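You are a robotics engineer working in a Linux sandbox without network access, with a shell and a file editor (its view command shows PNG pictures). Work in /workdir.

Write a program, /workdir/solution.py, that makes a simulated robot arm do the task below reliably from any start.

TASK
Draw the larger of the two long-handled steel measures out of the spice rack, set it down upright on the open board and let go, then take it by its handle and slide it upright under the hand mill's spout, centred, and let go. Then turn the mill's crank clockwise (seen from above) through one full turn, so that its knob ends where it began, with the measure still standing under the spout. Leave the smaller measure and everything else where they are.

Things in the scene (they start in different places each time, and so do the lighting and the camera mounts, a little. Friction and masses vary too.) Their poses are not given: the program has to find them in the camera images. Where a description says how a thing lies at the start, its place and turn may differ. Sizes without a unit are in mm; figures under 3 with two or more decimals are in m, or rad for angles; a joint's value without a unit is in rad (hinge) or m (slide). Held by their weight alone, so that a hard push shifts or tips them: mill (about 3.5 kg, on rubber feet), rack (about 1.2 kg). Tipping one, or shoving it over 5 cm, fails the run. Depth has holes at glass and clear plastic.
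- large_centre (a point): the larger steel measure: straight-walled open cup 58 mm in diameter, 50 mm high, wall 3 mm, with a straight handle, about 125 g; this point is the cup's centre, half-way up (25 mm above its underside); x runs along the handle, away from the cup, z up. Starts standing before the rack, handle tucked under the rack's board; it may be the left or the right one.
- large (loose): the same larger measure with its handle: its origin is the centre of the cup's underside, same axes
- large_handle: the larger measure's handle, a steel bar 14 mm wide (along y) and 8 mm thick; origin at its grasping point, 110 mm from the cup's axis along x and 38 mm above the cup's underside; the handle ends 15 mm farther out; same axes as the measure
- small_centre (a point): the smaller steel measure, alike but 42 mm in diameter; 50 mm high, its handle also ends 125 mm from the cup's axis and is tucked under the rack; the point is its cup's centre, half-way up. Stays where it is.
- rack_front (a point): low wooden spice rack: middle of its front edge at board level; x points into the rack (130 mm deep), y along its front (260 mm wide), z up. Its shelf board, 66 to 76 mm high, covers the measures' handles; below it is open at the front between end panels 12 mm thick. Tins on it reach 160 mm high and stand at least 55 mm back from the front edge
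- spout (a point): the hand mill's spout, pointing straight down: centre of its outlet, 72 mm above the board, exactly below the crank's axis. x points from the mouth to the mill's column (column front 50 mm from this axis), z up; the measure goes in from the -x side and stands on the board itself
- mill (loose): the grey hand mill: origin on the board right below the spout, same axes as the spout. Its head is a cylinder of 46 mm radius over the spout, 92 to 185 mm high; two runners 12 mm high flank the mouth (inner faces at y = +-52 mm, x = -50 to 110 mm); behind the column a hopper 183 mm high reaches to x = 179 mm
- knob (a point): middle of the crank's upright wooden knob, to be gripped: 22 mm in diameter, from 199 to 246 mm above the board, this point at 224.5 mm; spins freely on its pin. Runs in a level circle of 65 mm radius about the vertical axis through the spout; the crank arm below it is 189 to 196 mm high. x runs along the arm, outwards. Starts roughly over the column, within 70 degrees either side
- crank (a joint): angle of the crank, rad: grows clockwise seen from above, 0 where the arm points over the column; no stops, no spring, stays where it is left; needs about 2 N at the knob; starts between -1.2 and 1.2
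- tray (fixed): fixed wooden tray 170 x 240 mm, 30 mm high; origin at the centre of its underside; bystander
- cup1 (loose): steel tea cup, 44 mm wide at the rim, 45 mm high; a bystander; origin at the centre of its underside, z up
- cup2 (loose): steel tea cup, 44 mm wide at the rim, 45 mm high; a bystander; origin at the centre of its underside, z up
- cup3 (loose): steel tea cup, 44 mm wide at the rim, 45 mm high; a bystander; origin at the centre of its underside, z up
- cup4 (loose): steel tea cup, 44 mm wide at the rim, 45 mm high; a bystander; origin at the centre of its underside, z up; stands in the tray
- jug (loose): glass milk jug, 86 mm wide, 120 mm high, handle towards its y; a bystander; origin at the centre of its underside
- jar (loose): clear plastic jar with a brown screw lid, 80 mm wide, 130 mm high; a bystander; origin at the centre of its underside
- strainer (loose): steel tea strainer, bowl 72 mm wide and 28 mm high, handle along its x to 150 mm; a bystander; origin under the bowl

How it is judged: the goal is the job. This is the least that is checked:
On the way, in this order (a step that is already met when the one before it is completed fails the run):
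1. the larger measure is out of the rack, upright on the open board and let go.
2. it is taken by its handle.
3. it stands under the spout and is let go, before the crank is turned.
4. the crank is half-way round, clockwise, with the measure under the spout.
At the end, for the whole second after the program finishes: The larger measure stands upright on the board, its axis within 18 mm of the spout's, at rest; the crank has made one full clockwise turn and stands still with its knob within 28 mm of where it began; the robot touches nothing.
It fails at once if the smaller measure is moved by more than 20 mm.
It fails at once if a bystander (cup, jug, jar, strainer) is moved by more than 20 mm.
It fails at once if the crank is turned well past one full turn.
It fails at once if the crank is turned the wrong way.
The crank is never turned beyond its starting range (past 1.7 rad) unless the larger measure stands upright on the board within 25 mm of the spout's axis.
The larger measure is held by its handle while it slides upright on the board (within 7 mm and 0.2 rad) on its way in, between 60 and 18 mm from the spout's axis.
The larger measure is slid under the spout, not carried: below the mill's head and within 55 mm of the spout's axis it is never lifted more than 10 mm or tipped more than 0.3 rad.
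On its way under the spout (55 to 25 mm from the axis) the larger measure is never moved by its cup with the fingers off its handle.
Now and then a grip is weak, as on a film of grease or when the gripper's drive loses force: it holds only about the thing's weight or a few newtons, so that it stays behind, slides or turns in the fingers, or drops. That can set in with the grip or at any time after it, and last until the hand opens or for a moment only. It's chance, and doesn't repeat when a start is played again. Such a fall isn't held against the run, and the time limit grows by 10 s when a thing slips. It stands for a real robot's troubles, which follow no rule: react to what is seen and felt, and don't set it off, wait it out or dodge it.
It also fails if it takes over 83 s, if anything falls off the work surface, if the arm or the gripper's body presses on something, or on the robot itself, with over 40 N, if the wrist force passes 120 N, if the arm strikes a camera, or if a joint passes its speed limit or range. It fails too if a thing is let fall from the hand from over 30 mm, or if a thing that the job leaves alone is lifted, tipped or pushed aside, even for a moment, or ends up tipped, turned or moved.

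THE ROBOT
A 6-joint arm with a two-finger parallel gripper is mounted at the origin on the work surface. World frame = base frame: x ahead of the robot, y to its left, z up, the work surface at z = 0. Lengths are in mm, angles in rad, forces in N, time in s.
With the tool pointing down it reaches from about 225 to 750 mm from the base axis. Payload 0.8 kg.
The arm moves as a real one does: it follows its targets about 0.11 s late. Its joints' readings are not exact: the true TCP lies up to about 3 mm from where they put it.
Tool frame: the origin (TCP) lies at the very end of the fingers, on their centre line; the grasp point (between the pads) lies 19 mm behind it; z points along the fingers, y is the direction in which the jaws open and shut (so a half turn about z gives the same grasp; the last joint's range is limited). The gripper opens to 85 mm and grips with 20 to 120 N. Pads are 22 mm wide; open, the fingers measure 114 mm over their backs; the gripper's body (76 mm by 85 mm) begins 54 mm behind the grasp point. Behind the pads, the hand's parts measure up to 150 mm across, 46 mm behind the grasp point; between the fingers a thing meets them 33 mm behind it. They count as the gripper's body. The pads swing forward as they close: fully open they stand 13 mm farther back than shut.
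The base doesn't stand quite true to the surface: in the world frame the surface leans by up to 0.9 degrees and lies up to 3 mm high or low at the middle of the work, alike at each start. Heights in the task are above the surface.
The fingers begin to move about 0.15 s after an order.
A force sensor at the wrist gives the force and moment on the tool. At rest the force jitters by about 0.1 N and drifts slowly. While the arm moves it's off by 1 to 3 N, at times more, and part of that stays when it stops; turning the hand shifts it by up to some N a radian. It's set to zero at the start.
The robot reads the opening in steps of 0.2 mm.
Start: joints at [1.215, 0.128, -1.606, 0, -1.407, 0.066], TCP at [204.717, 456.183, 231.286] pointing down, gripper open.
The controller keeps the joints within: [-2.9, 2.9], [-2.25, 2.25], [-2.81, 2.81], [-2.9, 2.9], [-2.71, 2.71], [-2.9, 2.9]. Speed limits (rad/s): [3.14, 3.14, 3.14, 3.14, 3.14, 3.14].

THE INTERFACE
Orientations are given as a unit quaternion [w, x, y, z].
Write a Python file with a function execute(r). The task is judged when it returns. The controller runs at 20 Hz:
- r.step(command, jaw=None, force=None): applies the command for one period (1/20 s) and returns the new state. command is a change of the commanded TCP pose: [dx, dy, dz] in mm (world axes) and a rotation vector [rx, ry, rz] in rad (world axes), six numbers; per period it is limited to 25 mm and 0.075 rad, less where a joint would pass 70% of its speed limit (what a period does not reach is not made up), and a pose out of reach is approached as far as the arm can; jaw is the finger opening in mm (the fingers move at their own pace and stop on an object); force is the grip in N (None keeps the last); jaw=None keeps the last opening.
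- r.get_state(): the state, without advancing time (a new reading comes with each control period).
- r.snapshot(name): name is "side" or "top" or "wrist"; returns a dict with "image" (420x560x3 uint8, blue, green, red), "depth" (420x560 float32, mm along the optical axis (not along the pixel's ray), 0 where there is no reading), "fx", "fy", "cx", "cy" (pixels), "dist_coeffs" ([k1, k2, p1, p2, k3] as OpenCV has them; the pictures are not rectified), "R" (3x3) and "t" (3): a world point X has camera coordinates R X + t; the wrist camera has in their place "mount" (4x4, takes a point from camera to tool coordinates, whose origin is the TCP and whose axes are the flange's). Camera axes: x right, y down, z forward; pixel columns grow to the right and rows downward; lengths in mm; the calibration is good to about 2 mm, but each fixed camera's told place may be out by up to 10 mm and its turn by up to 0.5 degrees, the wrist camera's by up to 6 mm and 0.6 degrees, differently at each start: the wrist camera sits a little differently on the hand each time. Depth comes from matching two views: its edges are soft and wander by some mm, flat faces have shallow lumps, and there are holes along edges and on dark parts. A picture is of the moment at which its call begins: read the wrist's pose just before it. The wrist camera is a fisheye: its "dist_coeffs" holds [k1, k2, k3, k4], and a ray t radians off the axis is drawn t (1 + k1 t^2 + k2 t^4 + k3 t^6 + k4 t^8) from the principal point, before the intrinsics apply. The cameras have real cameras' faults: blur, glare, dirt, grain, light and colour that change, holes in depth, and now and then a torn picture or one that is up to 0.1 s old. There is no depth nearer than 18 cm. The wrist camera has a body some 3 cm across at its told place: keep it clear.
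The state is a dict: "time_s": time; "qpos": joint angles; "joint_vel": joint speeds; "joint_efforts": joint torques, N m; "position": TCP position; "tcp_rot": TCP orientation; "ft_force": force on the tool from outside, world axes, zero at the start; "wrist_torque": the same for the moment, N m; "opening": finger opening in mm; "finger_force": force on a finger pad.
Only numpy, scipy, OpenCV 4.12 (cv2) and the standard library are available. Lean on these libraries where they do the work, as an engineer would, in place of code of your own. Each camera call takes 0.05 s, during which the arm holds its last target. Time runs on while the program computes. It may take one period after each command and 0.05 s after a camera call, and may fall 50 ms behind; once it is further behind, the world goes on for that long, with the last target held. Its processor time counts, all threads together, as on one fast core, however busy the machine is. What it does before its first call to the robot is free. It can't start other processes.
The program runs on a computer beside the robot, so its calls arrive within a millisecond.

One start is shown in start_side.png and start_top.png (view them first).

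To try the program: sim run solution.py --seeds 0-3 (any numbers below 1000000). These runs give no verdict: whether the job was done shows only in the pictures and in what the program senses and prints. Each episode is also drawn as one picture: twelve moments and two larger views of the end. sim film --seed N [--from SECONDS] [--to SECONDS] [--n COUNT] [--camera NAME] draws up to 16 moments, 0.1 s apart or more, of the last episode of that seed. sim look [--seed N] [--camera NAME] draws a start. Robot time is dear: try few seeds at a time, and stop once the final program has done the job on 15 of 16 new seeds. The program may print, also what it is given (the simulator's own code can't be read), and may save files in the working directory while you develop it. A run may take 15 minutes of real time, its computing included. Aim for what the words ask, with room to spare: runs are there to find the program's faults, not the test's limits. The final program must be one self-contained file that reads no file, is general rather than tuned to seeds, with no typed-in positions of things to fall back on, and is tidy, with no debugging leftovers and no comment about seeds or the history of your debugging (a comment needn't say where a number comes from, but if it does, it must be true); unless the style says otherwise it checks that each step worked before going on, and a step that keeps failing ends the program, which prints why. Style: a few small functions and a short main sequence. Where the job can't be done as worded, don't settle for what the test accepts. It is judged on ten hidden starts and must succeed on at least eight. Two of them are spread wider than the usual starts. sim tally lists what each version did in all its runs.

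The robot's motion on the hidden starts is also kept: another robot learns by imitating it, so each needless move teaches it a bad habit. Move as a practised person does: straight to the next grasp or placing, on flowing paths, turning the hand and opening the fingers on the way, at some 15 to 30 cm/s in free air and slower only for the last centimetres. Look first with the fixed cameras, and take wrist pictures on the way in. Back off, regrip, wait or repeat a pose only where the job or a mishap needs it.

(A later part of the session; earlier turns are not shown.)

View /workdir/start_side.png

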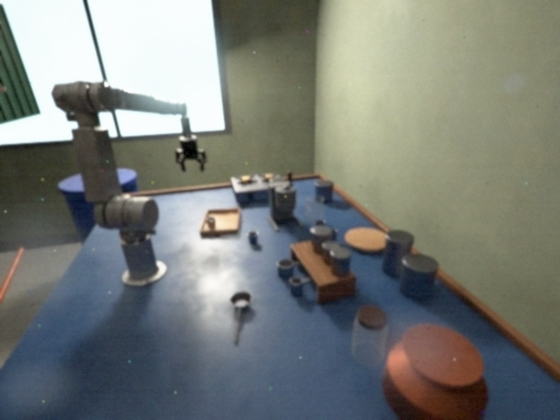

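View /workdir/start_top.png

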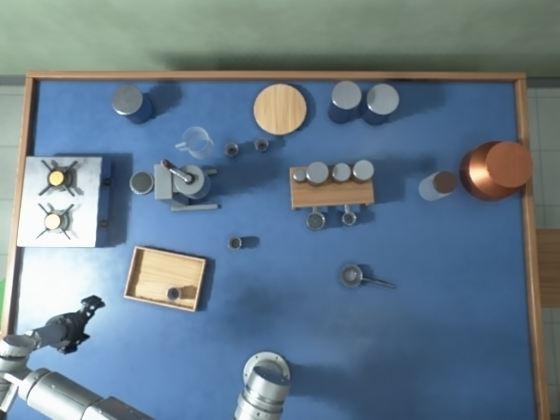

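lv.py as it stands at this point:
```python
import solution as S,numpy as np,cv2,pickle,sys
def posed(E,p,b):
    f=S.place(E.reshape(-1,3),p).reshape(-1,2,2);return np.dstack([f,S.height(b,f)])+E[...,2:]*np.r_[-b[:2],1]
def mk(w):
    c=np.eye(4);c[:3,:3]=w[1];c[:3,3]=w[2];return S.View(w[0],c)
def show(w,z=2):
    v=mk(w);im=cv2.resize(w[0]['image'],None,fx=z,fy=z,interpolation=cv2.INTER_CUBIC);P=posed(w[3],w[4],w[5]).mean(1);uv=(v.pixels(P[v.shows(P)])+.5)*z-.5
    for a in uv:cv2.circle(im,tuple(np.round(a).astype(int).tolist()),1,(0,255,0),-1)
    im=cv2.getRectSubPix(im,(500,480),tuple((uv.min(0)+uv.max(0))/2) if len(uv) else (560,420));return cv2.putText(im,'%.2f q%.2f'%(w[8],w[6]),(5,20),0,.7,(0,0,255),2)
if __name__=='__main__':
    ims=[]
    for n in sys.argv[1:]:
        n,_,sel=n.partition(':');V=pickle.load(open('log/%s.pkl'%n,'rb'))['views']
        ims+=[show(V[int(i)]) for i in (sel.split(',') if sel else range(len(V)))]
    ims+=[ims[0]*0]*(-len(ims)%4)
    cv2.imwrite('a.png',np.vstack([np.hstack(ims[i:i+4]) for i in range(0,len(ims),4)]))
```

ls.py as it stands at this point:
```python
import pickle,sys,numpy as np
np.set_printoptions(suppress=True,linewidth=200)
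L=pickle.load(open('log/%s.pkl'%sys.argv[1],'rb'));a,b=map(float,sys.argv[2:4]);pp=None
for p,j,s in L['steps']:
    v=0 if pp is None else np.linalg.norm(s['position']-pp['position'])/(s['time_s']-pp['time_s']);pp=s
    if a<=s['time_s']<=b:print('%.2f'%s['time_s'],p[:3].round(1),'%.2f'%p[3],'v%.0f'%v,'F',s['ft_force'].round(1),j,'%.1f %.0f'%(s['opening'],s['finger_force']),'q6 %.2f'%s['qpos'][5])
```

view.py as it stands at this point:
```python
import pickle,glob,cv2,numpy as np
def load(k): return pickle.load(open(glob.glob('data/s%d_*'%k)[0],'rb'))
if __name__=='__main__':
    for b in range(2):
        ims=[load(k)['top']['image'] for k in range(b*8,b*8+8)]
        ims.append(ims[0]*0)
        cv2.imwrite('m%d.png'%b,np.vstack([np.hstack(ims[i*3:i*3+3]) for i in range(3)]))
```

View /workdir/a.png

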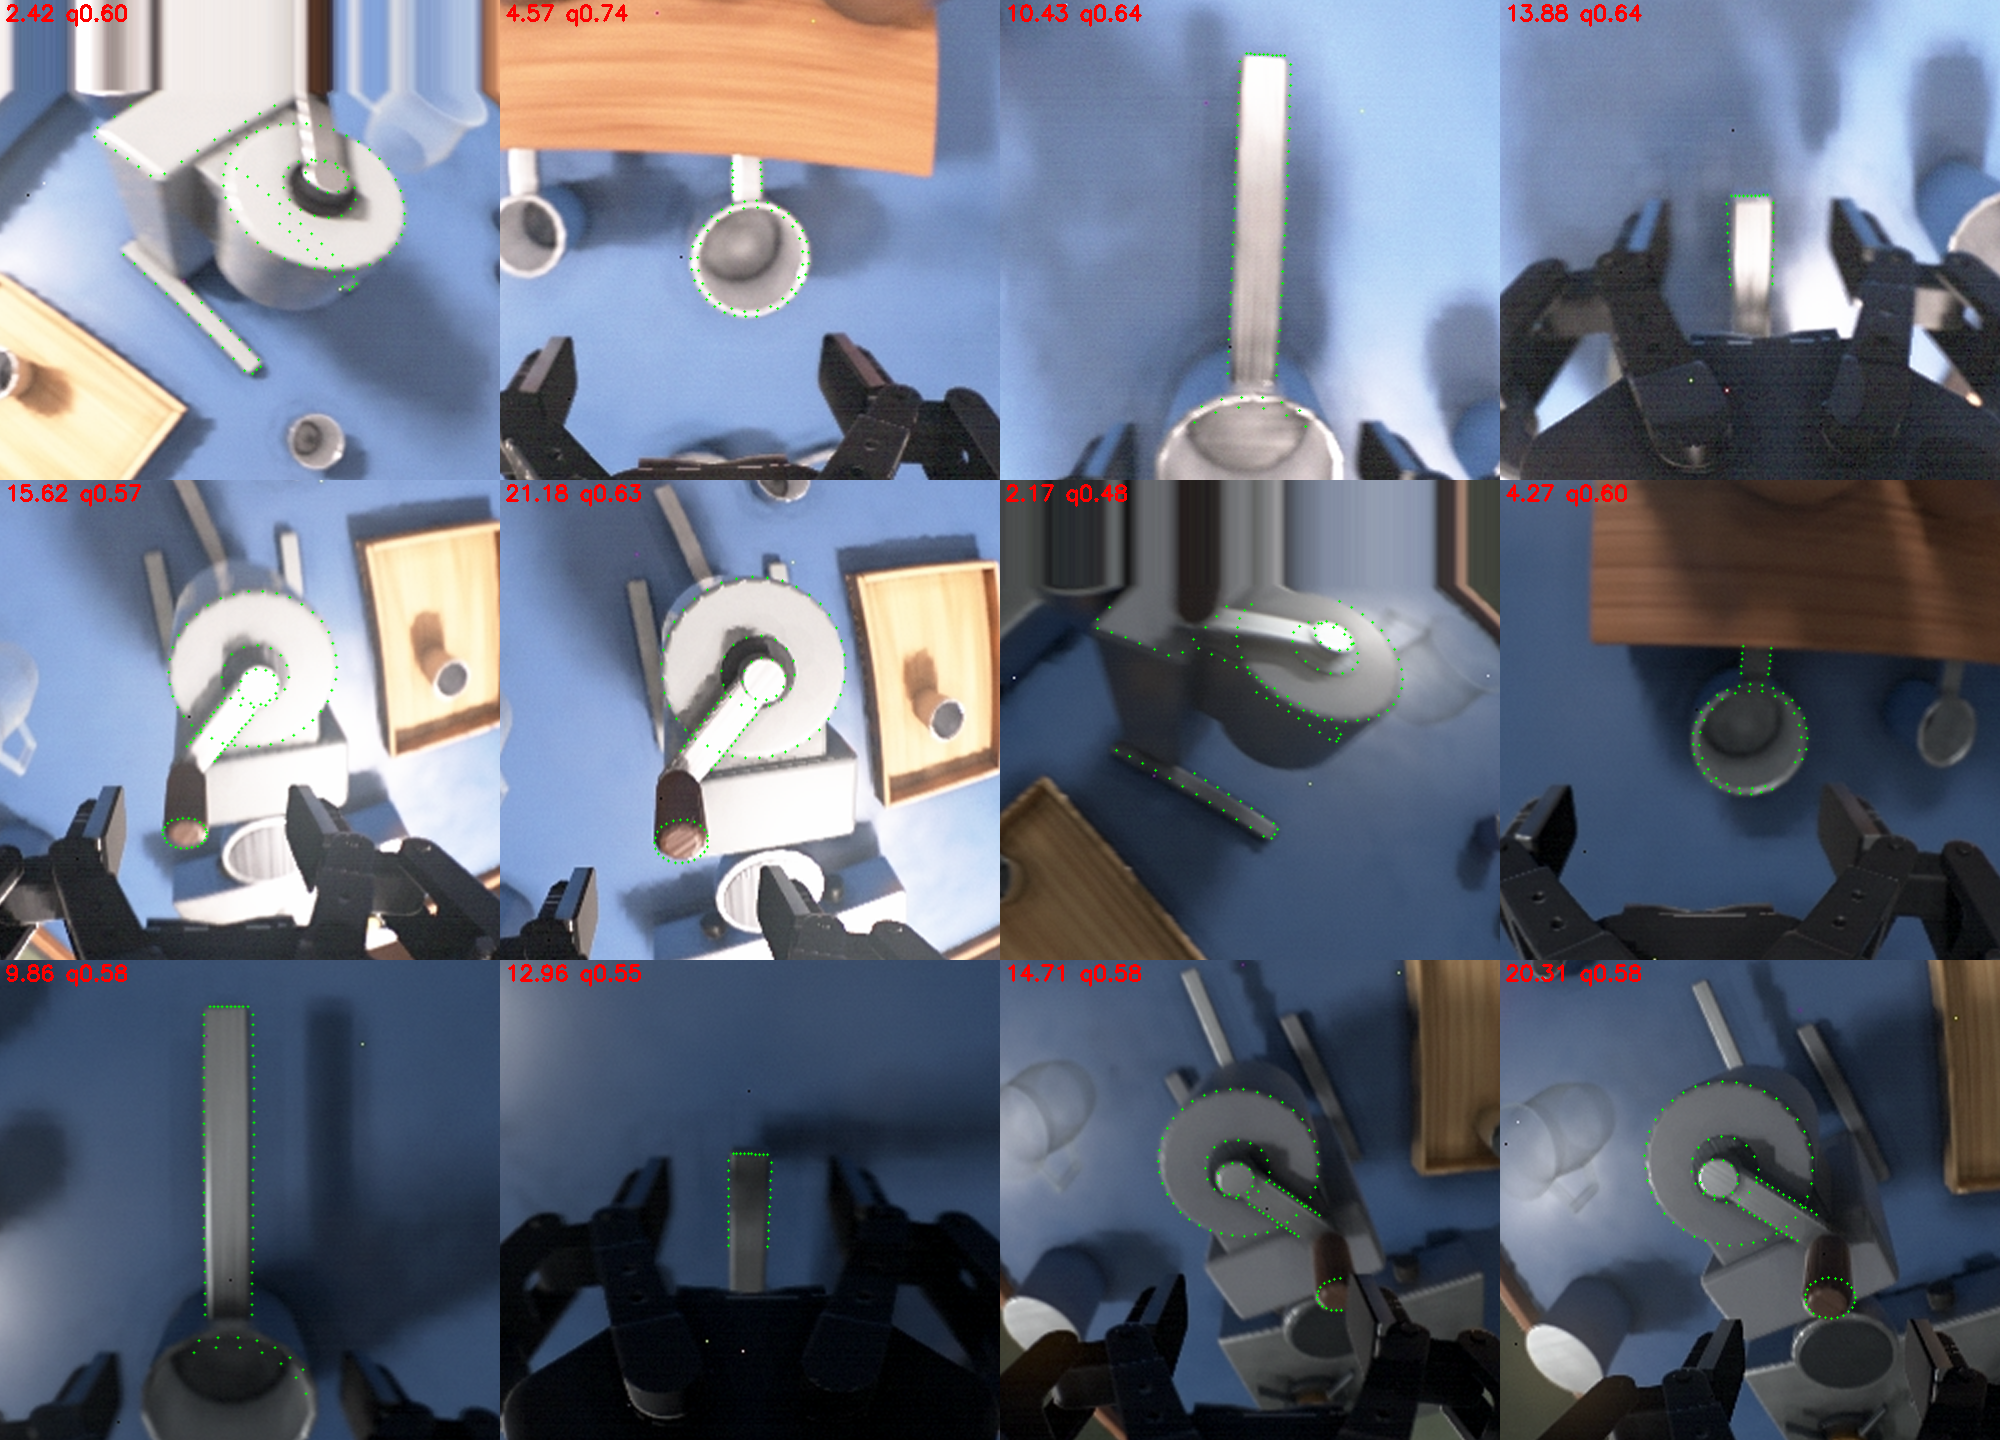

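```bash
cd /workdir; sim run dev.py --seeds 10-11; sim run dev.py --seeds 13; cat > an.py <<'E'
from lv import *
import glob,os
np.set_printoptions(suppress=True,linewidth=200,precision=4)
TRUE=np.array([-.0138,.0065])
for n in sorted(glob.glob('log/*.pkl'),key=os.path.getmtime)[-int(sys.argv[1]):]:
    V=pickle.load(open(n,'rb'))['views'];print(n);meas=None
    for w in V:
        v=mk(w);E=w[3];p=w[4];b=w[5]
        if len(E) not in(len(S.MILL_EDGES),len(S.CRANK_EDGES)): meas=w;continue
        Es=E[v.shows(posed(E,p,b).mean(1))]
        q,sc=v.fit(lambda a:posed(Es,np.r_[a[:2],p[2]],b+[0,0,a[2]]),[*p[:2],0],[5,5,6])
        head=p[:2]-185*b[:2];s='%5.1f foot %s head-based %s slope %s z %.1f | freez %s %.2f/%.2f'%(w[8],p[:2].round(1),(head+185*TRUE).round(1),b[:2],S.height(b,p),q.round(1),sc,w[6])
        if len(E)==len(S.CRANK_EDGES):
            m,sc=v.locate(S.MEASURE_EDGES[S.MEASURE_EDGES[:,0,0]>60],meas[4],(10,10,.06),b);s+=' cup-axis %s %.2f'%((m[:2]-p[:2]).round(1),sc)
        print(s)
E
python3 an.py 5
```

```text
seed 10: ran (25.78 s, 0.83 s of it while the program computed)
  peaks (forces smoothed over 0.04 s; joint_speed as a share of its limit): {'wrist_N': 63.68, 'joint_speed': 0.32}
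  printed:
    2.16   mill 546.7 209.9 1.356 q 0.55 from 548.0 208.0 1.340 z 0.3
    2.36   mill 547.2 209.9 1.350 q 0.58 from 548.0 208.0 1.340 z 0.4
    2.56   mill 548.0 209.9 1.348 q 0.63 from 548.0 208.0 1.340 z 0.6
    3.96   meas 540.4 -263.9 0.126 q 0.60 from 537.6 -262.7 -0.030 z -3.1
    4.16   meas 539.3 -260.5 -0.000 q 0.67 from 537.6 -262.7 -0.030 z -3.0
    4.31   meas 539.6 -260.9 0.006 q 0.74 from 537.6 -262.7 -0.030 z -3.0
    8.10 carry None meas 427.0 -123.6 -1.113 off 354.6 axis-off 354.6 dF [13.9 25.6 63.6] open 55.3 
    8.40   meas 429.6 -126.1 -1.299 q 0.39 from 427.0 -123.6 -1.113 z 0.7
    9.30   meas 402.5 -167.5 -1.568 q 0.27 from 387.0 -163.6 -1.513 z 0.6
    9.30 search 429.3 -125.6 -1.416 meas 427.0 -123.6 -1.113 off 354.6 axis-off 354.6 dF [0.2 0.3 0.6] open 80.0 
    9.83 draw_out False meas 429.3 -125.6 -1.416 off 355.6 axis-off 355.6 dF [13.9 25.6 63.6] open 80.0 
    9.83   meas 429.3 -125.6 -1.416 q 0.79 from 429.3 -125.6 -1.416 z -0.2
    10.13   meas 429.3 -125.6 -1.416 q 0.79 from 429.3 -125.6 -1.416 z -0.3
    10.28   meas 429.7 -125.9 -1.423 q 0.79 from 429.3 -125.6 -1.416 z -0.3
    13.88 carry None meas 517.1 83.5 -1.974 off 129.9 axis-off 129.9 dF [1.5 1.7 6.9] open 58.0 
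    14.18   meas 518.5 85.1 -1.983 q 0.62 from 517.1 83.5 -1.974 z 1.2
    14.18 draw_out True meas 518.5 85.1 -1.983 off 128.1 axis-off 128.1 dF [2.9 1.8 6.9] open 77.6 
    17.13   meas 546.3 207.7 -1.848 q 0.72 from 547.2 209.9 -1.848 z 2.5
    17.13 slide_in True meas 546.3 207.7 -1.848 off 2.4 axis-off 2.4 dF [2.2 3.1 2.7] open 56.1 
    18.68   crank 549.2 210.9 1.316 q 0.68 from 547.2 209.9 1.298 z 0.2
    18.83   crank 548.2 210.9 1.290 q 0.64 from 547.2 209.9 1.298 z 0.3
    19.03   crank 548.8 211.5 1.298 q 0.63 from 547.2 209.9 1.298 z 0.4
    23.43 drive_knob None meas 546.3 207.7 -1.848 off 2.4 axis-off 4.1 dF [13.9 11.6  8.8] open 20.8 left -0.000
    24.28   crank 547.2 210.2 -5.015 q 0.63 from 548.8 210.9 -4.985 z 0.4
    24.43   crank 547.2 210.2 -5.015 q 0.65 from 548.8 210.9 -4.985 z 0.4
    24.43 turn_crank True meas 546.3 207.7 -1.848 off 2.4 axis-off 2.7 dF [13.9 11.6  9.6] open 58.0 left -0.030
    Done.
    log 19776_3
seed 11: ran (23.65 s, 0.4 s of it while the program computed)
  peaks (forces smoothed over 0.04 s; joint_speed as a share of its limit): {'wrist_N': 8.49, 'joint_speed': 0.39}
  printed:
    2.09   mill 526.1 202.3 1.326 q 0.59 from 512.0 200.0 1.340 z 1.2
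    2.29   mill 526.1 202.7 1.323 q 0.59 from 512.0 200.0 1.340 z 0.7
    2.49   mill 526.7 201.9 1.333 q 0.60 from 512.0 200.0 1.340 z 0.2
    4.39   meas 571.6 -387.1 0.246 q 0.63 from 577.9 -390.2 0.170 z -3.9
    4.54   meas 572.3 -387.1 0.241 q 0.69 from 577.9 -390.2 0.170 z -4.1
    4.74   meas 572.3 -386.3 0.224 q 0.68 from 577.9 -390.2 0.170 z -4.4
    10.70 carry None meas 532.5 55.5 -1.845 off 147.0 axis-off 147.0 dF [ 2.8  4.5 12.2] open 57.6 
    11.00   meas 534.5 55.5 -1.871 q 0.71 from 532.5 55.5 -1.845 z -0.5
    11.00 draw_out True meas 534.5 55.5 -1.871 off 147.1 axis-off 147.1 dF [ 7.3  5.5 22. ] open 77.1 
    15.00   meas 522.1 202.5 -1.573 q 0.77 from 526.1 202.3 -1.603 z 0.7
    15.00 slide_in True meas 522.1 202.5 -1.573 off 4.0 axis-off 4.0 dF [2.8 1.9 2.6] open 56.1 
    16.55   crank 522.9 207.5 2.179 q 0.57 from 526.1 202.3 2.095 z 0.2
    16.75   crank 521.6 208.1 2.175 q 0.65 from 526.1 202.3 2.095 z 0.0
    16.90   crank 521.6 208.7 2.115 q 0.64 from 526.1 202.3 2.095 z 0.0
    21.30 drive_knob None meas 522.1 202.5 -1.573 off 4.0 axis-off 5.5 dF [7.9 9.8 6.7] open 20.8 left -0.000
    22.15   crank 521.6 207.4 -4.109 q 0.65 from 521.6 208.1 -4.109 z -0.1
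    22.30   crank 521.6 207.4 -4.109 q 0.67 from 521.6 208.1 -4.109 z -0.1
    22.30 turn_crank True meas 522.1 202.5 -1.573 off 4.0 axis-off 4.9 dF [8.5 9.8 8.6] open 58.0 left -0.000
    Done.
    log 19775_2
seed 10 drawn, picture: /workdir/pics/film_43_10.png
seed 11 drawn, picture: /workdir/pics/film_43_11.png
2 run
seed 13: ran (22.78 s, 0.33 s of it while the program computed)
  peaks (forces smoothed over 0.04 s; joint_speed as a share of its limit): {'wrist_N': 7.33, 'joint_speed': 0.31}
  printed:
    2.03   mill 636.3 321.6 1.462 q 0.60 from 644.0 328.0 1.490 z 2.8
    2.23   mill 636.7 322.8 1.473 q 0.59 from 644.0 328.0 1.490 z 2.6
    2.43   mill 637.6 321.6 1.482 q 0.57 from 644.0 328.0 1.490 z 2.4
    3.98   meas 599.6 -222.1 0.068 q 0.67 from 604.1 -224.8 0.170 z -2.1
    4.18   meas 600.2 -222.0 0.064 q 0.71 from 604.1 -224.8 0.170 z -2.4
    4.33   meas 600.2 -222.3 0.049 q 0.74 from 604.1 -224.8 0.170 z -2.6
    10.48 carry None meas 543.9 200.3 -2.000 off 152.8 axis-off 152.8 dF [ 3.4  4.  10.6] open 57.8 
    10.78   meas 545.5 201.0 -2.007 q 0.71 from 543.9 200.3 -2.000 z 1.7
    10.78 draw_out True meas 545.5 201.0 -2.007 off 151.2 axis-off 151.2 dF [ 5.2  8.7 14.4] open 77.3 
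    14.23   meas 637.1 320.2 -1.854 q 0.77 from 636.7 321.6 -1.843 z 2.1
    14.23 slide_in True meas 637.1 320.2 -1.854 off 1.5 axis-off 1.5 dF [2.2 2.9 2.7] open 56.1 
    15.68   crank 632.5 321.9 2.487 q 0.58 from 636.7 321.6 2.487 z 0.5
    15.88   crank 631.3 323.2 2.487 q 0.56 from 636.7 321.6 2.487 z 0.6
    16.03   crank 631.3 323.3 2.509 q 0.55 from 636.7 321.6 2.487 z 0.9
    20.43 drive_knob None meas 637.1 320.2 -1.854 off 1.5 axis-off 6.6 dF [ 8.8 12.9  5.8] open 20.8 left -0.000
    21.28   crank 630.9 323.6 -3.838 q 0.57 from 631.3 323.2 -3.796 z 0.8
    21.43   crank 631.6 323.2 -3.754 q 0.60 from 631.3 323.2 -3.796 z 0.9
    21.43 turn_crank True meas 637.1 320.2 -1.854 off 1.5 axis-off 6.7 dF [12.6 12.9  7. ] open 58.0 left -0.000
    Done.
    log 23105_4
seed 13 drawn, picture: /workdir/pics/film_44_13.png
1 run
log/16472_0.pkl
  2.0 foot [587.6 321.5] head-based [588.1 321.4] slope [-0.0165  0.007 ] z 6.8 | freez [587.6 321.5   0. ] 0.45/0.45
  2.2 foot [588. 321.] head-based [588.7 320.9] slope [-0.0173  0.007 ] z 6.6 | freez [587.  321.    1.2] 0.48/0.48
  2.4 foot [587.6 319.8] head-based [588.1 319.6] slope [-0.0166  0.0078] z 7.0 | freez [587.7 320.2  -1.4] 0.50/0.50
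 14.6 foot [578.3 318.1] head-based [577.7 318.1] slope [-0.0105  0.0064] z 5.4 | freez [578.3 318.1   0. ] 0.55/0.53 cup-axis [8.1 2.5] 0.77
 14.7 foot [577.7 318.4] head-based [577.2 318.5] slope [-0.0111  0.0063] z 5.8 | freez [578.5 319.2  -2.4] 0.59/0.58 cup-axis [7.4 2.2] 0.79
 14.9 foot [577.7 318.1] head-based [577.3 318.2] slope [-0.0115  0.0058] z 5.6 | freez [577.8 319.1  -2.4] 0.58/0.57 cup-axis [6.7 2.5] 0.79
 20.2 foot [577.1 318.1] head-based [576.7 318.3] slope [-0.012   0.0053] z 6.1 | freez [578.1 319.1  -3.6] 0.57/0.55 cup-axis [7.4 2.2] 0.79
 20.3 foot [577.1 318.5] head-based [576.7 318.6] slope [-0.0116  0.006 ] z 5.8 | freez [577.7 319.1  -1.4] 0.59/0.58 cup-axis [7.4 2.1] 0.79
log/16473_1.pkl
  2.2 foot [514.  244.9] head-based [515.1 243.8] slope [-0.0196  0.012 ] z 1.0 | freez [514.4 244.9  -1.4] 0.59/0.58
  2.4 foot [514.4 244.5] head-based [515.4 243.4] slope [-0.0192  0.0123] z 1.4 | freez [515.4 244.9  -1.7] 0.61/0.60
  2.6 foot [515.3 244.5] head-based [516.3 243.5] slope [-0.0192  0.012 ] z 1.5 | freez [515.7 244.9  -1.4] 0.65/0.64
 15.4 foot [518.6 243.5] head-based [516.9 244.1] slope [-0.005   0.0036] z 1.3 | freez [518.6 243.5   0. ] 0.56/0.56 cup-axis [-3.8  0.7] 0.72
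 15.6 foot [519.2 244.5] head-based [517.5 245. ] slope [-0.0046  0.0039] z 1.2 | freez [519.2 245.7  -2.4] 0.57/0.57 cup-axis [-4.4  0. ] 0.73
 15.8 foot [519.  244.9] head-based [517.4 245.4] slope [-0.0049  0.0035] z 1.2 | freez [519.  245.9  -2.4] 0.59/0.58 cup-axis [-3.8  0.2] 0.75
 21.0 foot [519.  244.5] head-based [517.3 245. ] slope [-0.0047  0.0035] z 1.1 | freez [518.4 245.9  -2.9] 0.62/0.61 cup-axis [-4.2  0.6] 0.75
 21.2 foot [518.4 243.8] head-based [516.8 244.4] slope [-0.0053  0.0033] z 1.1 | freez [518.4 245.6  -3.8] 0.65/0.63 cup-axis [-3.6  1.2] 0.76
log/19775_2.pkl
  2.1 foot [526.1 202.3] head-based [525.3 203.7] slope [-0.0094 -0.0013] z 1.2 | freez [526.5 202.7  -1. ] 0.59/0.59
  2.3 foot [526.1 202.7] head-based [525.3 204.2] slope [-0.0096 -0.0015] z 0.7 | freez [526.1 202.7   0. ] 0.59/0.59
  2.5 foot [526.7 201.9] head-based [526.  203.5] slope [-0.0101 -0.002 ] z 0.2 | freez [527.5 202.7  -1.4] 0.61/0.60
 16.6 foot [522.9 207.5] head-based [524.3 206.8] slope [-0.021   0.0104] z 0.2 | freez [523.5 208.5  -1.9] 0.57/0.57 cup-axis [-1.3 -2.9] 0.79
 16.8 foot [521.6 208.1] head-based [522.9 207.2] slope [-0.0209  0.0109] z 0.0 | freez [522.6 209.1  -2.4] 0.66/0.65 cup-axis [-1.5 -3.5] 0.78
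 16.9 foot [521.6 208.7] head-based [522.9 207.8] slope [-0.0207  0.0114] z 0.0 | freez [522.  208.7  -1. ] 0.64/0.64 cup-axis [ 0.5 -4.2] 0.78
 22.1 foot [521.6 207.4] head-based [523.1 206.6] slope [-0.0218  0.0107] z -0.1 | freez [523.4 208.8  -4.3] 0.67/0.65 cup-axis [ 0.5 -3.7] 0.77
 22.3 foot [521.6 207.4] head-based [523.1 206.6] slope [-0.0218  0.0108] z -0.1 | freez [522.6 208.4  -2.4] 0.69/0.67 cup-axis [-1.1 -3.7] 0.78
log/19776_3.pkl
  2.2 foot [546.7 209.9] head-based [547.1 209.1] slope [-0.016   0.0107] z 0.3 | freez [546.7 209.9   0. ] 0.55/0.55
  2.4 foot [547.2 209.9] head-based [547.6 209.2] slope [-0.016   0.0105] z 0.4 | freez [547.8 210.   -0.7] 0.58/0.58
  2.6 foot [548.  209.9] head-based [548.3 209.2] slope [-0.0154  0.0105] z 0.6 | freez [548.4 209.9  -1.2] 0.63/0.63
 18.7 foot [549.2 210.9] head-based [548.2 211.7] slope [-0.0086  0.0023] z 0.2 | freez [549.6 211.7  -1.9] 0.69/0.68 cup-axis [-2.9 -1.2] 0.65
 18.8 foot [548.2 210.9] head-based [547.2 211.4] slope [-0.0087  0.0039] z 0.3 | freez [549.2 212.9  -6. ] 0.65/0.64 cup-axis [-1.5 -1.2] 0.69
 19.0 foot [548.8 211.5] head-based [547.9 212. ] slope [-0.0085  0.0036] z 0.4 | freez [549.2 212.5  -4.3] 0.64/0.63 cup-axis [-0.8 -2.6] 0.72
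 24.3 foot [547.2 210.2] head-based [546.2 210.7] slope [-0.0082  0.0039] z 0.4 | freez [548.2 212.2  -4.8] 0.65/0.63 cup-axis [-0.2 -1.4] 0.70
 24.4 foot [547.2 210.2] head-based [546.2 210.8] slope [-0.0085  0.0037] z 0.4 | freez [548.2 211.6  -4.6] 0.68/0.65 cup-axis [-1.  -0.6] 0.71
log/23105_4.pkl
  2.0 foot [636.3 321.6] head-based [634.8 321.7] slope [-0.0058  0.0058] z 2.8 | freez [637.7 322.4  -2.2] 0.60/0.60
  2.2 foot [636.7 322.8] head-based [635.3 322.9] slope [-0.006   0.0056] z 2.6 | freez [636.7 322.8   0. ] 0.60/0.59
  2.4 foot [637.6 321.6] head-based [636.1 321.9] slope [-0.0056  0.0051] z 2.4 | freez [638.6 322.   -2.4] 0.57/0.57
 15.7 foot [632.5 321.9] head-based [634.  322.8] slope [-0.0215  0.0017] z 0.5 | freez [632.5 321.9   0. ] 0.58/0.58 cup-axis [ 2.6 -1.8] 0.78
 15.9 foot [631.3 323.2] head-based [632.7 324.1] slope [-0.0215  0.0017] z 0.6 | freez [633.3 325.2  -6. ] 0.57/0.56 cup-axis [ 2.1 -2.3] 0.77
 16.0 foot [631.3 323.3] head-based [632.8 324.3] slope [-0.0221  0.0014] z 0.9 | freez [633.7 324.7  -6.2] 0.56/0.55 cup-axis [ 1.8 -3.2] 0.77
 21.3 foot [630.9 323.6] head-based [632.5 324.7] slope [-0.0223  0.001 ] z 0.8 | freez [630.9 323.6   0. ] 0.58/0.57 cup-axis [ 2.2 -3.5] 0.73
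 21.4 foot [631.6 323.2] head-based [633.1 324.2] slope [-0.0216  0.0013] z 0.9 | freez [632.6 324.2  -2.4] 0.61/0.60 cup-axis [ 1.5 -3. ] 0.74
```

```bash
cd /workdir; python3 ls.py 19776_3 5.4 8.5; sim film --seed 10 --from 6.2 --to 8.4 --n 12 --camera wrist
```

```text
5.40 [ 539.6 -260.9   18. ] 0.01 v1 F [ 0.9  0.8 -0. ] 46.0 73.9 0 q6 -0.40
5.45 [ 539.6 -260.9   18. ] 0.01 v1 F [ 0.8  0.8 -0.2] 46.0 67.0 0 q6 -0.40
5.50 [ 539.6 -260.9   18. ] 0.01 v3 F [1.5 0.3 1. ] 46.0 59.8 0 q6 -0.40
5.55 [ 539.6 -260.9   18. ] 0.01 v14 F [ 0.  -0.1 -1. ] 46.0 57.8 43 q6 -0.40
5.60 [ 539.6 -260.9   18. ] 0.01 v1 F [0.8 0.8 0.1] 46.0 57.8 43 q6 -0.40
5.65 [ 539.6 -260.9   20.2] 0.01 v0 F [ 0.7  0.8 -0.3] 46.0 57.8 43 q6 -0.40
5.70 [ 539.6 -260.9   24.7] 0.01 v4 F [ 0.7  0.9 -2.3] 46.0 57.8 43 q6 -0.40
5.75 [ 537.7 -261.    28.5] 0.01 v32 F [ 0.8  1.  -2.6] 46.0 57.8 42 q6 -0.40
5.80 [ 533.9 -261.1   31.2] 0.02 v68 F [ 1.   1.2 -1.4] 46.0 58.3 11 q6 -0.40
5.85 [ 528.5 -261.1   32.3] 0.03 v86 F [ 1.9 -0.3 -0.2] 46.0 56.4 3 q6 -0.41
5.90 [ 521.7 -260.8   31.7] 0.03 v89 F [1.6 1.  0.2] 46.0 56.4 6 q6 -0.42
5.95 [ 513.5 -259.8   29.9] 0.04 v108 F [ 1.5  0.8 -1.4] 46.0 55.3 48 q6 -0.43
6.00 [ 505.2 -257.9   28.6] 0.03 v137 F [ 0.7  1.3 -0.7] 46.0 55.3 48 q6 -0.44
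6.05 [ 497.4 -255.2   27.8] 0.01 v128 F [4.3 0.1 7.4] 46.0 55.3 49 q6 -0.44
6.10 [ 490.6 -251.8   27.7] -0.01 v135 F [ 3.9 -1.4 10.5] 46.0 55.3 49 q6 -0.43
6.15 [ 485.  -247.9   28. ] -0.05 v147 F [ 4.2 -2.4  9.9] 46.0 55.3 49 q6 -0.42
6.20 [ 479.8 -243.9   28.2] -0.08 v147 F [ 3.3 -2.1  9.5] 46.0 55.3 49 q6 -0.39
6.25 [ 475.  -239.8   28.3] -0.12 v141 F [ 4.4 -2.1  9.6] 46.0 55.3 49 q6 -0.36
6.30 [ 470.7 -235.6   28.5] -0.15 v132 F [ 3.4 -2.3  8.9] 46.0 55.3 49 q6 -0.33
6.35 [ 466.8 -231.4   28.6] -0.19 v126 F [ 3.8 -1.8  8.8] 46.0 55.3 49 q6 -0.29
6.40 [ 462.9 -227.1   28.7] -0.23 v121 F [ 3.3 -2.1  9.4] 46.0 55.3 49 q6 -0.25
6.45 [ 459.5 -222.8   28.9] -0.27 v117 F [ 3.3 -2.4 10.2] 46.0 55.3 49 q6 -0.21
6.50 [ 456.5 -218.4   29. ] -0.31 v114 F [ 3.1 -2.3  9.7] 46.0 55.3 49 q6 -0.16
6.55 [ 453.5 -214.    29.1] -0.35 v111 F [ 2.5 -2.3  9. ] 46.0 55.3 49 q6 -0.12
6.60 [ 450.8 -209.6   29.2] -0.39 v108 F [ 2.8 -2.3  9.9] 46.0 55.3 49 q6 -0.08
6.65 [ 448.4 -205.1   29.3] -0.43 v106 F [ 3.2 -2.3  8.6] 46.0 55.3 49 q6 -0.03
6.70 [ 446.1 -200.6   29.4] -0.47 v104 F [ 4.  -2.9  9.9] 46.0 55.3 49 q6 0.01
6.75 [ 444.  -196.    29.5] -0.51 v102 F [ 3.1 -2.   9.4] 46.0 55.3 49 q6 0.06
6.80 [ 442.1 -191.4   29.6] -0.55 v101 F [ 3.7 -2.6  9.6] 46.0 55.3 49 q6 0.11
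6.85 [ 440.2 -186.8   29.7] -0.59 v100 F [ 2.8 -2.5 10.3] 46.0 55.3 49 q6 0.16
6.90 [ 438.5 -182.2   29.8] -0.63 v99 F [ 2.7 -2.8 10.1] 46.0 55.3 49 q6 0.20
6.95 [ 436.8 -177.5   29.9] -0.67 v99 F [ 3.1 -2.7 10.1] 46.0 55.3 49 q6 0.25
7.00 [ 435.4 -172.8   30. ] -0.71 v99 F [ 3.2 -2.3  9.7] 46.0 55.3 49 q6 0.30
7.05 [ 434.2 -168.    30.1] -0.75 v99 F [ 3.7 -2.5 10.2] 46.0 55.3 49 q6 0.35
7.10 [ 432.9 -163.3   30.2] -0.79 v99 F [ 2.7 -3.   9.6] 46.0 55.3 49 q6 0.40
7.15 [ 431.8 -158.4   30.2] -0.83 v99 F [ 3.6 -3.2  9.2] 46.0 55.3 49 q6 0.45
7.20 [ 430.8 -153.6   30.3] -0.87 v99 F [ 3.  -3.6  9.7] 46.0 55.3 49 q6 0.50
7.25 [ 429.9 -148.7   30.4] -0.91 v99 F [ 3.2 -4.2 10. ] 46.0 55.3 49 q6 0.55
7.30 [ 429.  -143.8   30.5] -0.95 v99 F [ 2.7 -4.  10.2] 46.0 55.3 49 q6 0.60
7.35 [ 428.4 -138.8   30.6] -0.99 v100 F [ 2.6 -3.5 11. ] 46.0 55.3 49 q6 0.65
7.40 [ 427.8 -133.8   30.7] -1.03 v100 F [ 2.6 -2.8 11. ] 46.0 55.3 49 q6 0.70
7.45 [ 427.3 -128.8   30.7] -1.07 v101 F [ 2.6 -2.9 10.3] 46.0 55.3 49 q6 0.75
7.50 [ 427.  -123.6   30.8] -1.11 v101 F [ 2.5 -3.3 11.5] 46.0 55.3 49 q6 0.80
7.55 [ 426.8 -119.6   30.1] -1.14 v101 F [ 2.2 -3.9 11.8] 46.0 55.3 49 q6 0.85
7.60 [ 426.7 -116.8   29. ] -1.17 v91 F [ 2.3 -4.5 15.3] 46.0 55.3 50 q6 0.90
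7.65 [ 426.6 -115.3   27.7] -1.18 v68 F [ 2.1 -6.2 19.8] 46.0 55.3 50 q6 0.93
7.70 [ 426.6 -114.9   26.5] -1.18 v42 F [ 0.8 -8.3 26.3] 46.0 55.3 51 q6 0.96
7.75 [ 426.6 -115.7   25.5] -1.17 v17 F [ -1.1 -10.1  32.4] 46.0 55.3 52 q6 0.97
7.80 [ 426.7 -117.8   24.9] -1.16 v3 F [-3.  -8.4 37.2] 46.0 55.3 52 q6 0.98
7.85 [ 426.9 -120.4   24.9] -1.14 v4 F [-5.1 -0.9 48.1] 46.0 55.3 53 q6 0.97
7.90 [ 427.  -122.4   24.8] -1.12 v4 F [-7.   5.1 52.4] 46.0 55.3 54 q6 0.96
7.95 [ 427.  -123.6   24.8] -1.11 v6 F [-8.  10.7 55.4] 46.0 55.3 54 q6 0.94
8.00 [ 427.  -123.7   24.2] -1.11 v9 F [-8.5 13.6 56.8] 46.0 55.3 54 q6 0.93
8.05 [ 427.  -123.7   23.5] -1.11 v8 F [-9.5 15.5 60.9] 46.0 55.3 55 q6 0.92
8.10 [ 427.  -123.7   34. ] -1.11 v4 F [-7.9 14.1 55.2] 46.0 55.3 54 q6 0.91
8.15 [ 427.  -123.7   34. ] -1.11 v11 F [3.  2.6 3.5] 80 55.3 49 q6 0.91
8.20 [ 427.  -123.7   34. ] -1.11 v31 F [ 2.   0.6 -0.1] 80 55.3 48 q6 0.91
8.25 [ 427.  -123.7   34. ] -1.11 v41 F [ 1.2  0.5 -0.7] 80 55.3 48 q6 0.91
8.30 [ 427.  -123.7   34. ] -1.11 v22 F [1.7 0.6 0.1] 80 61.2 0 q6 0.90
8.35 [ 427.  -123.7   34. ] -1.11 v4 F [1.9 0.2 0.2] 80 68.2 0 q6 0.90
8.40 [ 427.  -123.7   34. ] -1.11 v2 F [2.1 0.4 0.1] 80 75.1 0 q6 0.90
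8.50 [ 427.  -123.7   36.3] -1.11 v2 F [ 2.2  0.3 -0.2] 80 80.0 0 q6 0.90
picture: /workdir/pics/part_0_10.png
```

View /workdir/pics/part_0_10.png

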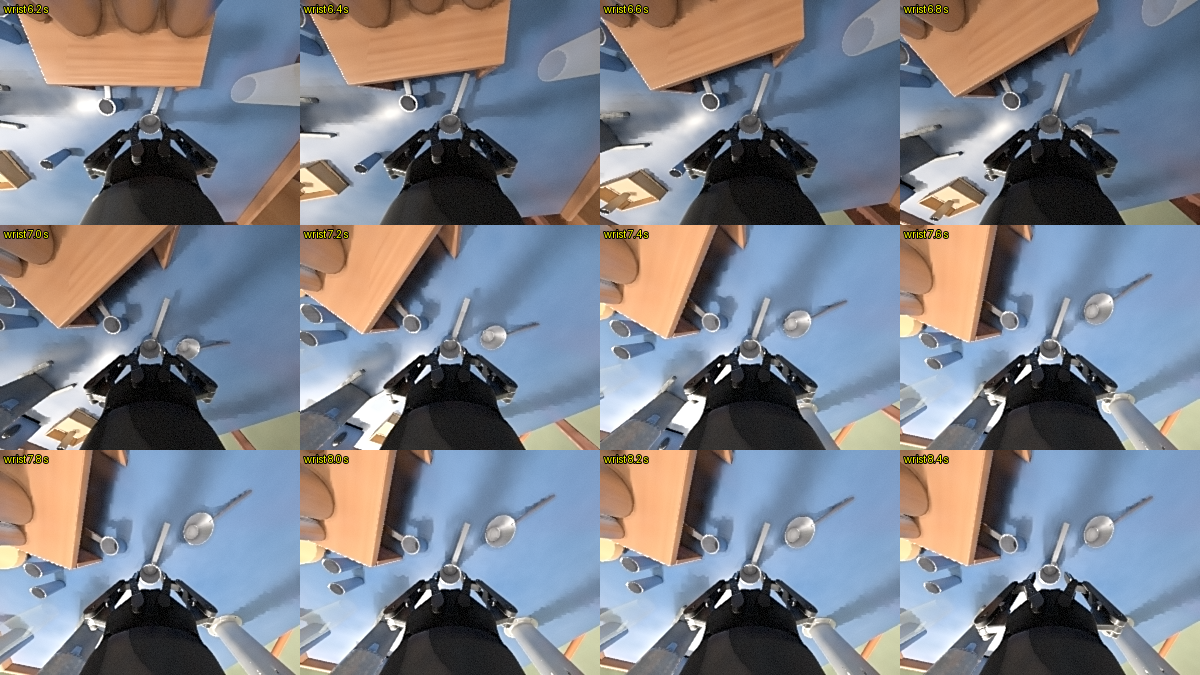

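```bash
cd /workdir; cat > an2.py <<'E'
from lv import *
import glob,os
from view import load
from scipy.spatial.transform import Rotation
np.set_printoptions(suppress=True,linewidth=200,precision=2)
ims=[]
for n in sorted(glob.glob('log/*.pkl'),key=os.path.getmtime)[-5:]:
    L=pickle.load(open(n,'rb'));V=L['views'];w=V[1];st=min(L['steps'],key=lambda s:abs(s[2]['time_s']-w[8]))[2]
    R=Rotation.from_quat(np.roll(st['tcp_rot'],-1)).as_matrix();print(n,'used',R.T@(w[2]-st['position'])-w[0]['mount'][:3,3])
    for w in V[:6]:
        v=S.View(w[0],np.array(w[0]['mount']));p,q=v.fit(lambda s:S.PAD_EDGES-s,[0,0,0],[8,8,8]);print('  ',p,round(q,2))
    for w in V[:10]:
        if len(w[3])!=len(S.MILL_EDGES) and w[8]<6: print('   cup',w[4],w[5]*100)
w=pickle.load(open('log/16472_0.pkl','rb'))['views']
for i in (0,2):
    w[i][0]['image'][:]=np.clip(w[i][0]['image']*1.8,0,255);ims.append(show(w[i],3))
for i in (9,12):
    w[i][0]['image'][:]=np.clip(w[i][0]['image']*1.8,0,255);ims.append(show(w[i],3))
cv2.imwrite('a.png',np.hstack(ims))
E
python3 an2.py
```

View /workdir/a.png

```text
log/16472_0.pkl used [ 7.36  6.78 -4.48]
   [3.52 3.84 3.2 ] 0.67
   [3.2  3.84 2.88] 0.69
   [3.2  3.84 3.2 ] 0.74
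   [3.39 4.03 2.5 ] 0.67
   [3.58 3.84 2.75] 0.62
   [3.2  3.84 3.52] 0.62
   cup [ 546.34 -207.81   -0.02] [  -1.66    0.77 1467.83]
   cup [ 546.   -207.14   -0.02] [  -1.66    0.77 1470.87]
   cup [ 546.34 -207.81   -0.02] [  -1.63    0.77 1460.35]
log/16473_1.pkl used [ 4.16 -2.24  3.84]
   [ 4.16 -2.24  3.2 ] 0.76
   [ 4.16 -2.24  3.2 ] 0.76
   [ 4.16 -2.24  3.2 ] 0.77
   [ 4.16 -2.24  3.84] 0.8
   [ 4.16 -2.24  3.84] 0.8
   [ 4.16 -2.24  3.84] 0.79
   cup [ 543.46 -283.81    0.14] [  -1.74    1.4  1017.98]
   cup [ 544.25 -283.81    0.11] [  -1.67    1.39 1016.16]
   cup [ 544.58 -283.81    0.11] [  -1.66    1.39 1015.63]
log/19775_2.pkl used [ 5.63 -1.79  0.58]
   [ 6.08 -1.6  -0.32] 0.76
   [ 6.08 -1.6  -0.32] 0.76
   [ 6.08 -1.6  -0.32] 0.77
   [ 6.08 -1.6  -0.32] 0.78
   [ 6.08 -1.6  -0.32] 0.74
   [ 6.08 -1.6  -0.32] 0.77
   cup [ 571.61 -387.05    0.25] [ -1.14  -0.25 167.02]
   cup [ 572.28 -387.05    0.24] [ -1.15  -0.24 158.25]
   cup [ 572.28 -386.27    0.22] [ -1.09  -0.17 120.23]
log/19776_3.pkl used [ 4.35  3.65 -0.7 ]
   [ 4.61  3.65 -1.22] 0.77
   [ 4.61  3.65 -1.22] 0.78
   [ 4.61  3.65 -1.22] 0.79
   [ 4.61  3.65 -0.58] 0.82
   [ 4.54  3.65 -0.58] 0.83
   [ 4.54  3.65 -0.58] 0.82
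   cup [ 540.43 -263.86    0.13] [ -1.49   1.09 781.16]
   cup [ 539.31 -260.5    -0.  ] [ -1.47   1.09 774.15]
   cup [ 539.65 -260.94    0.01] [ -1.49   1.07 785.25]
log/23105_4.pkl used [ 0.96 -3.2   4.8 ]
   [ 1.41 -3.01  4.35] 0.8
   [ 1.41 -3.01  3.9 ] 0.8
   [ 1.41 -3.01  4.22] 0.77
   [ 1.41 -3.01  4.54] 0.76
   [ 1.41 -3.01  4.54] 0.74
   [ 1.22 -3.01  4.93] 0.75
   cup [ 599.63 -222.07    0.07] [ -0.76   0.24 297.85]
   cup [ 600.19 -221.96    0.06] [ -0.77   0.22 268.61]
   cup [ 600.19 -222.29    0.05] [ -0.88   0.18 314.05]
```

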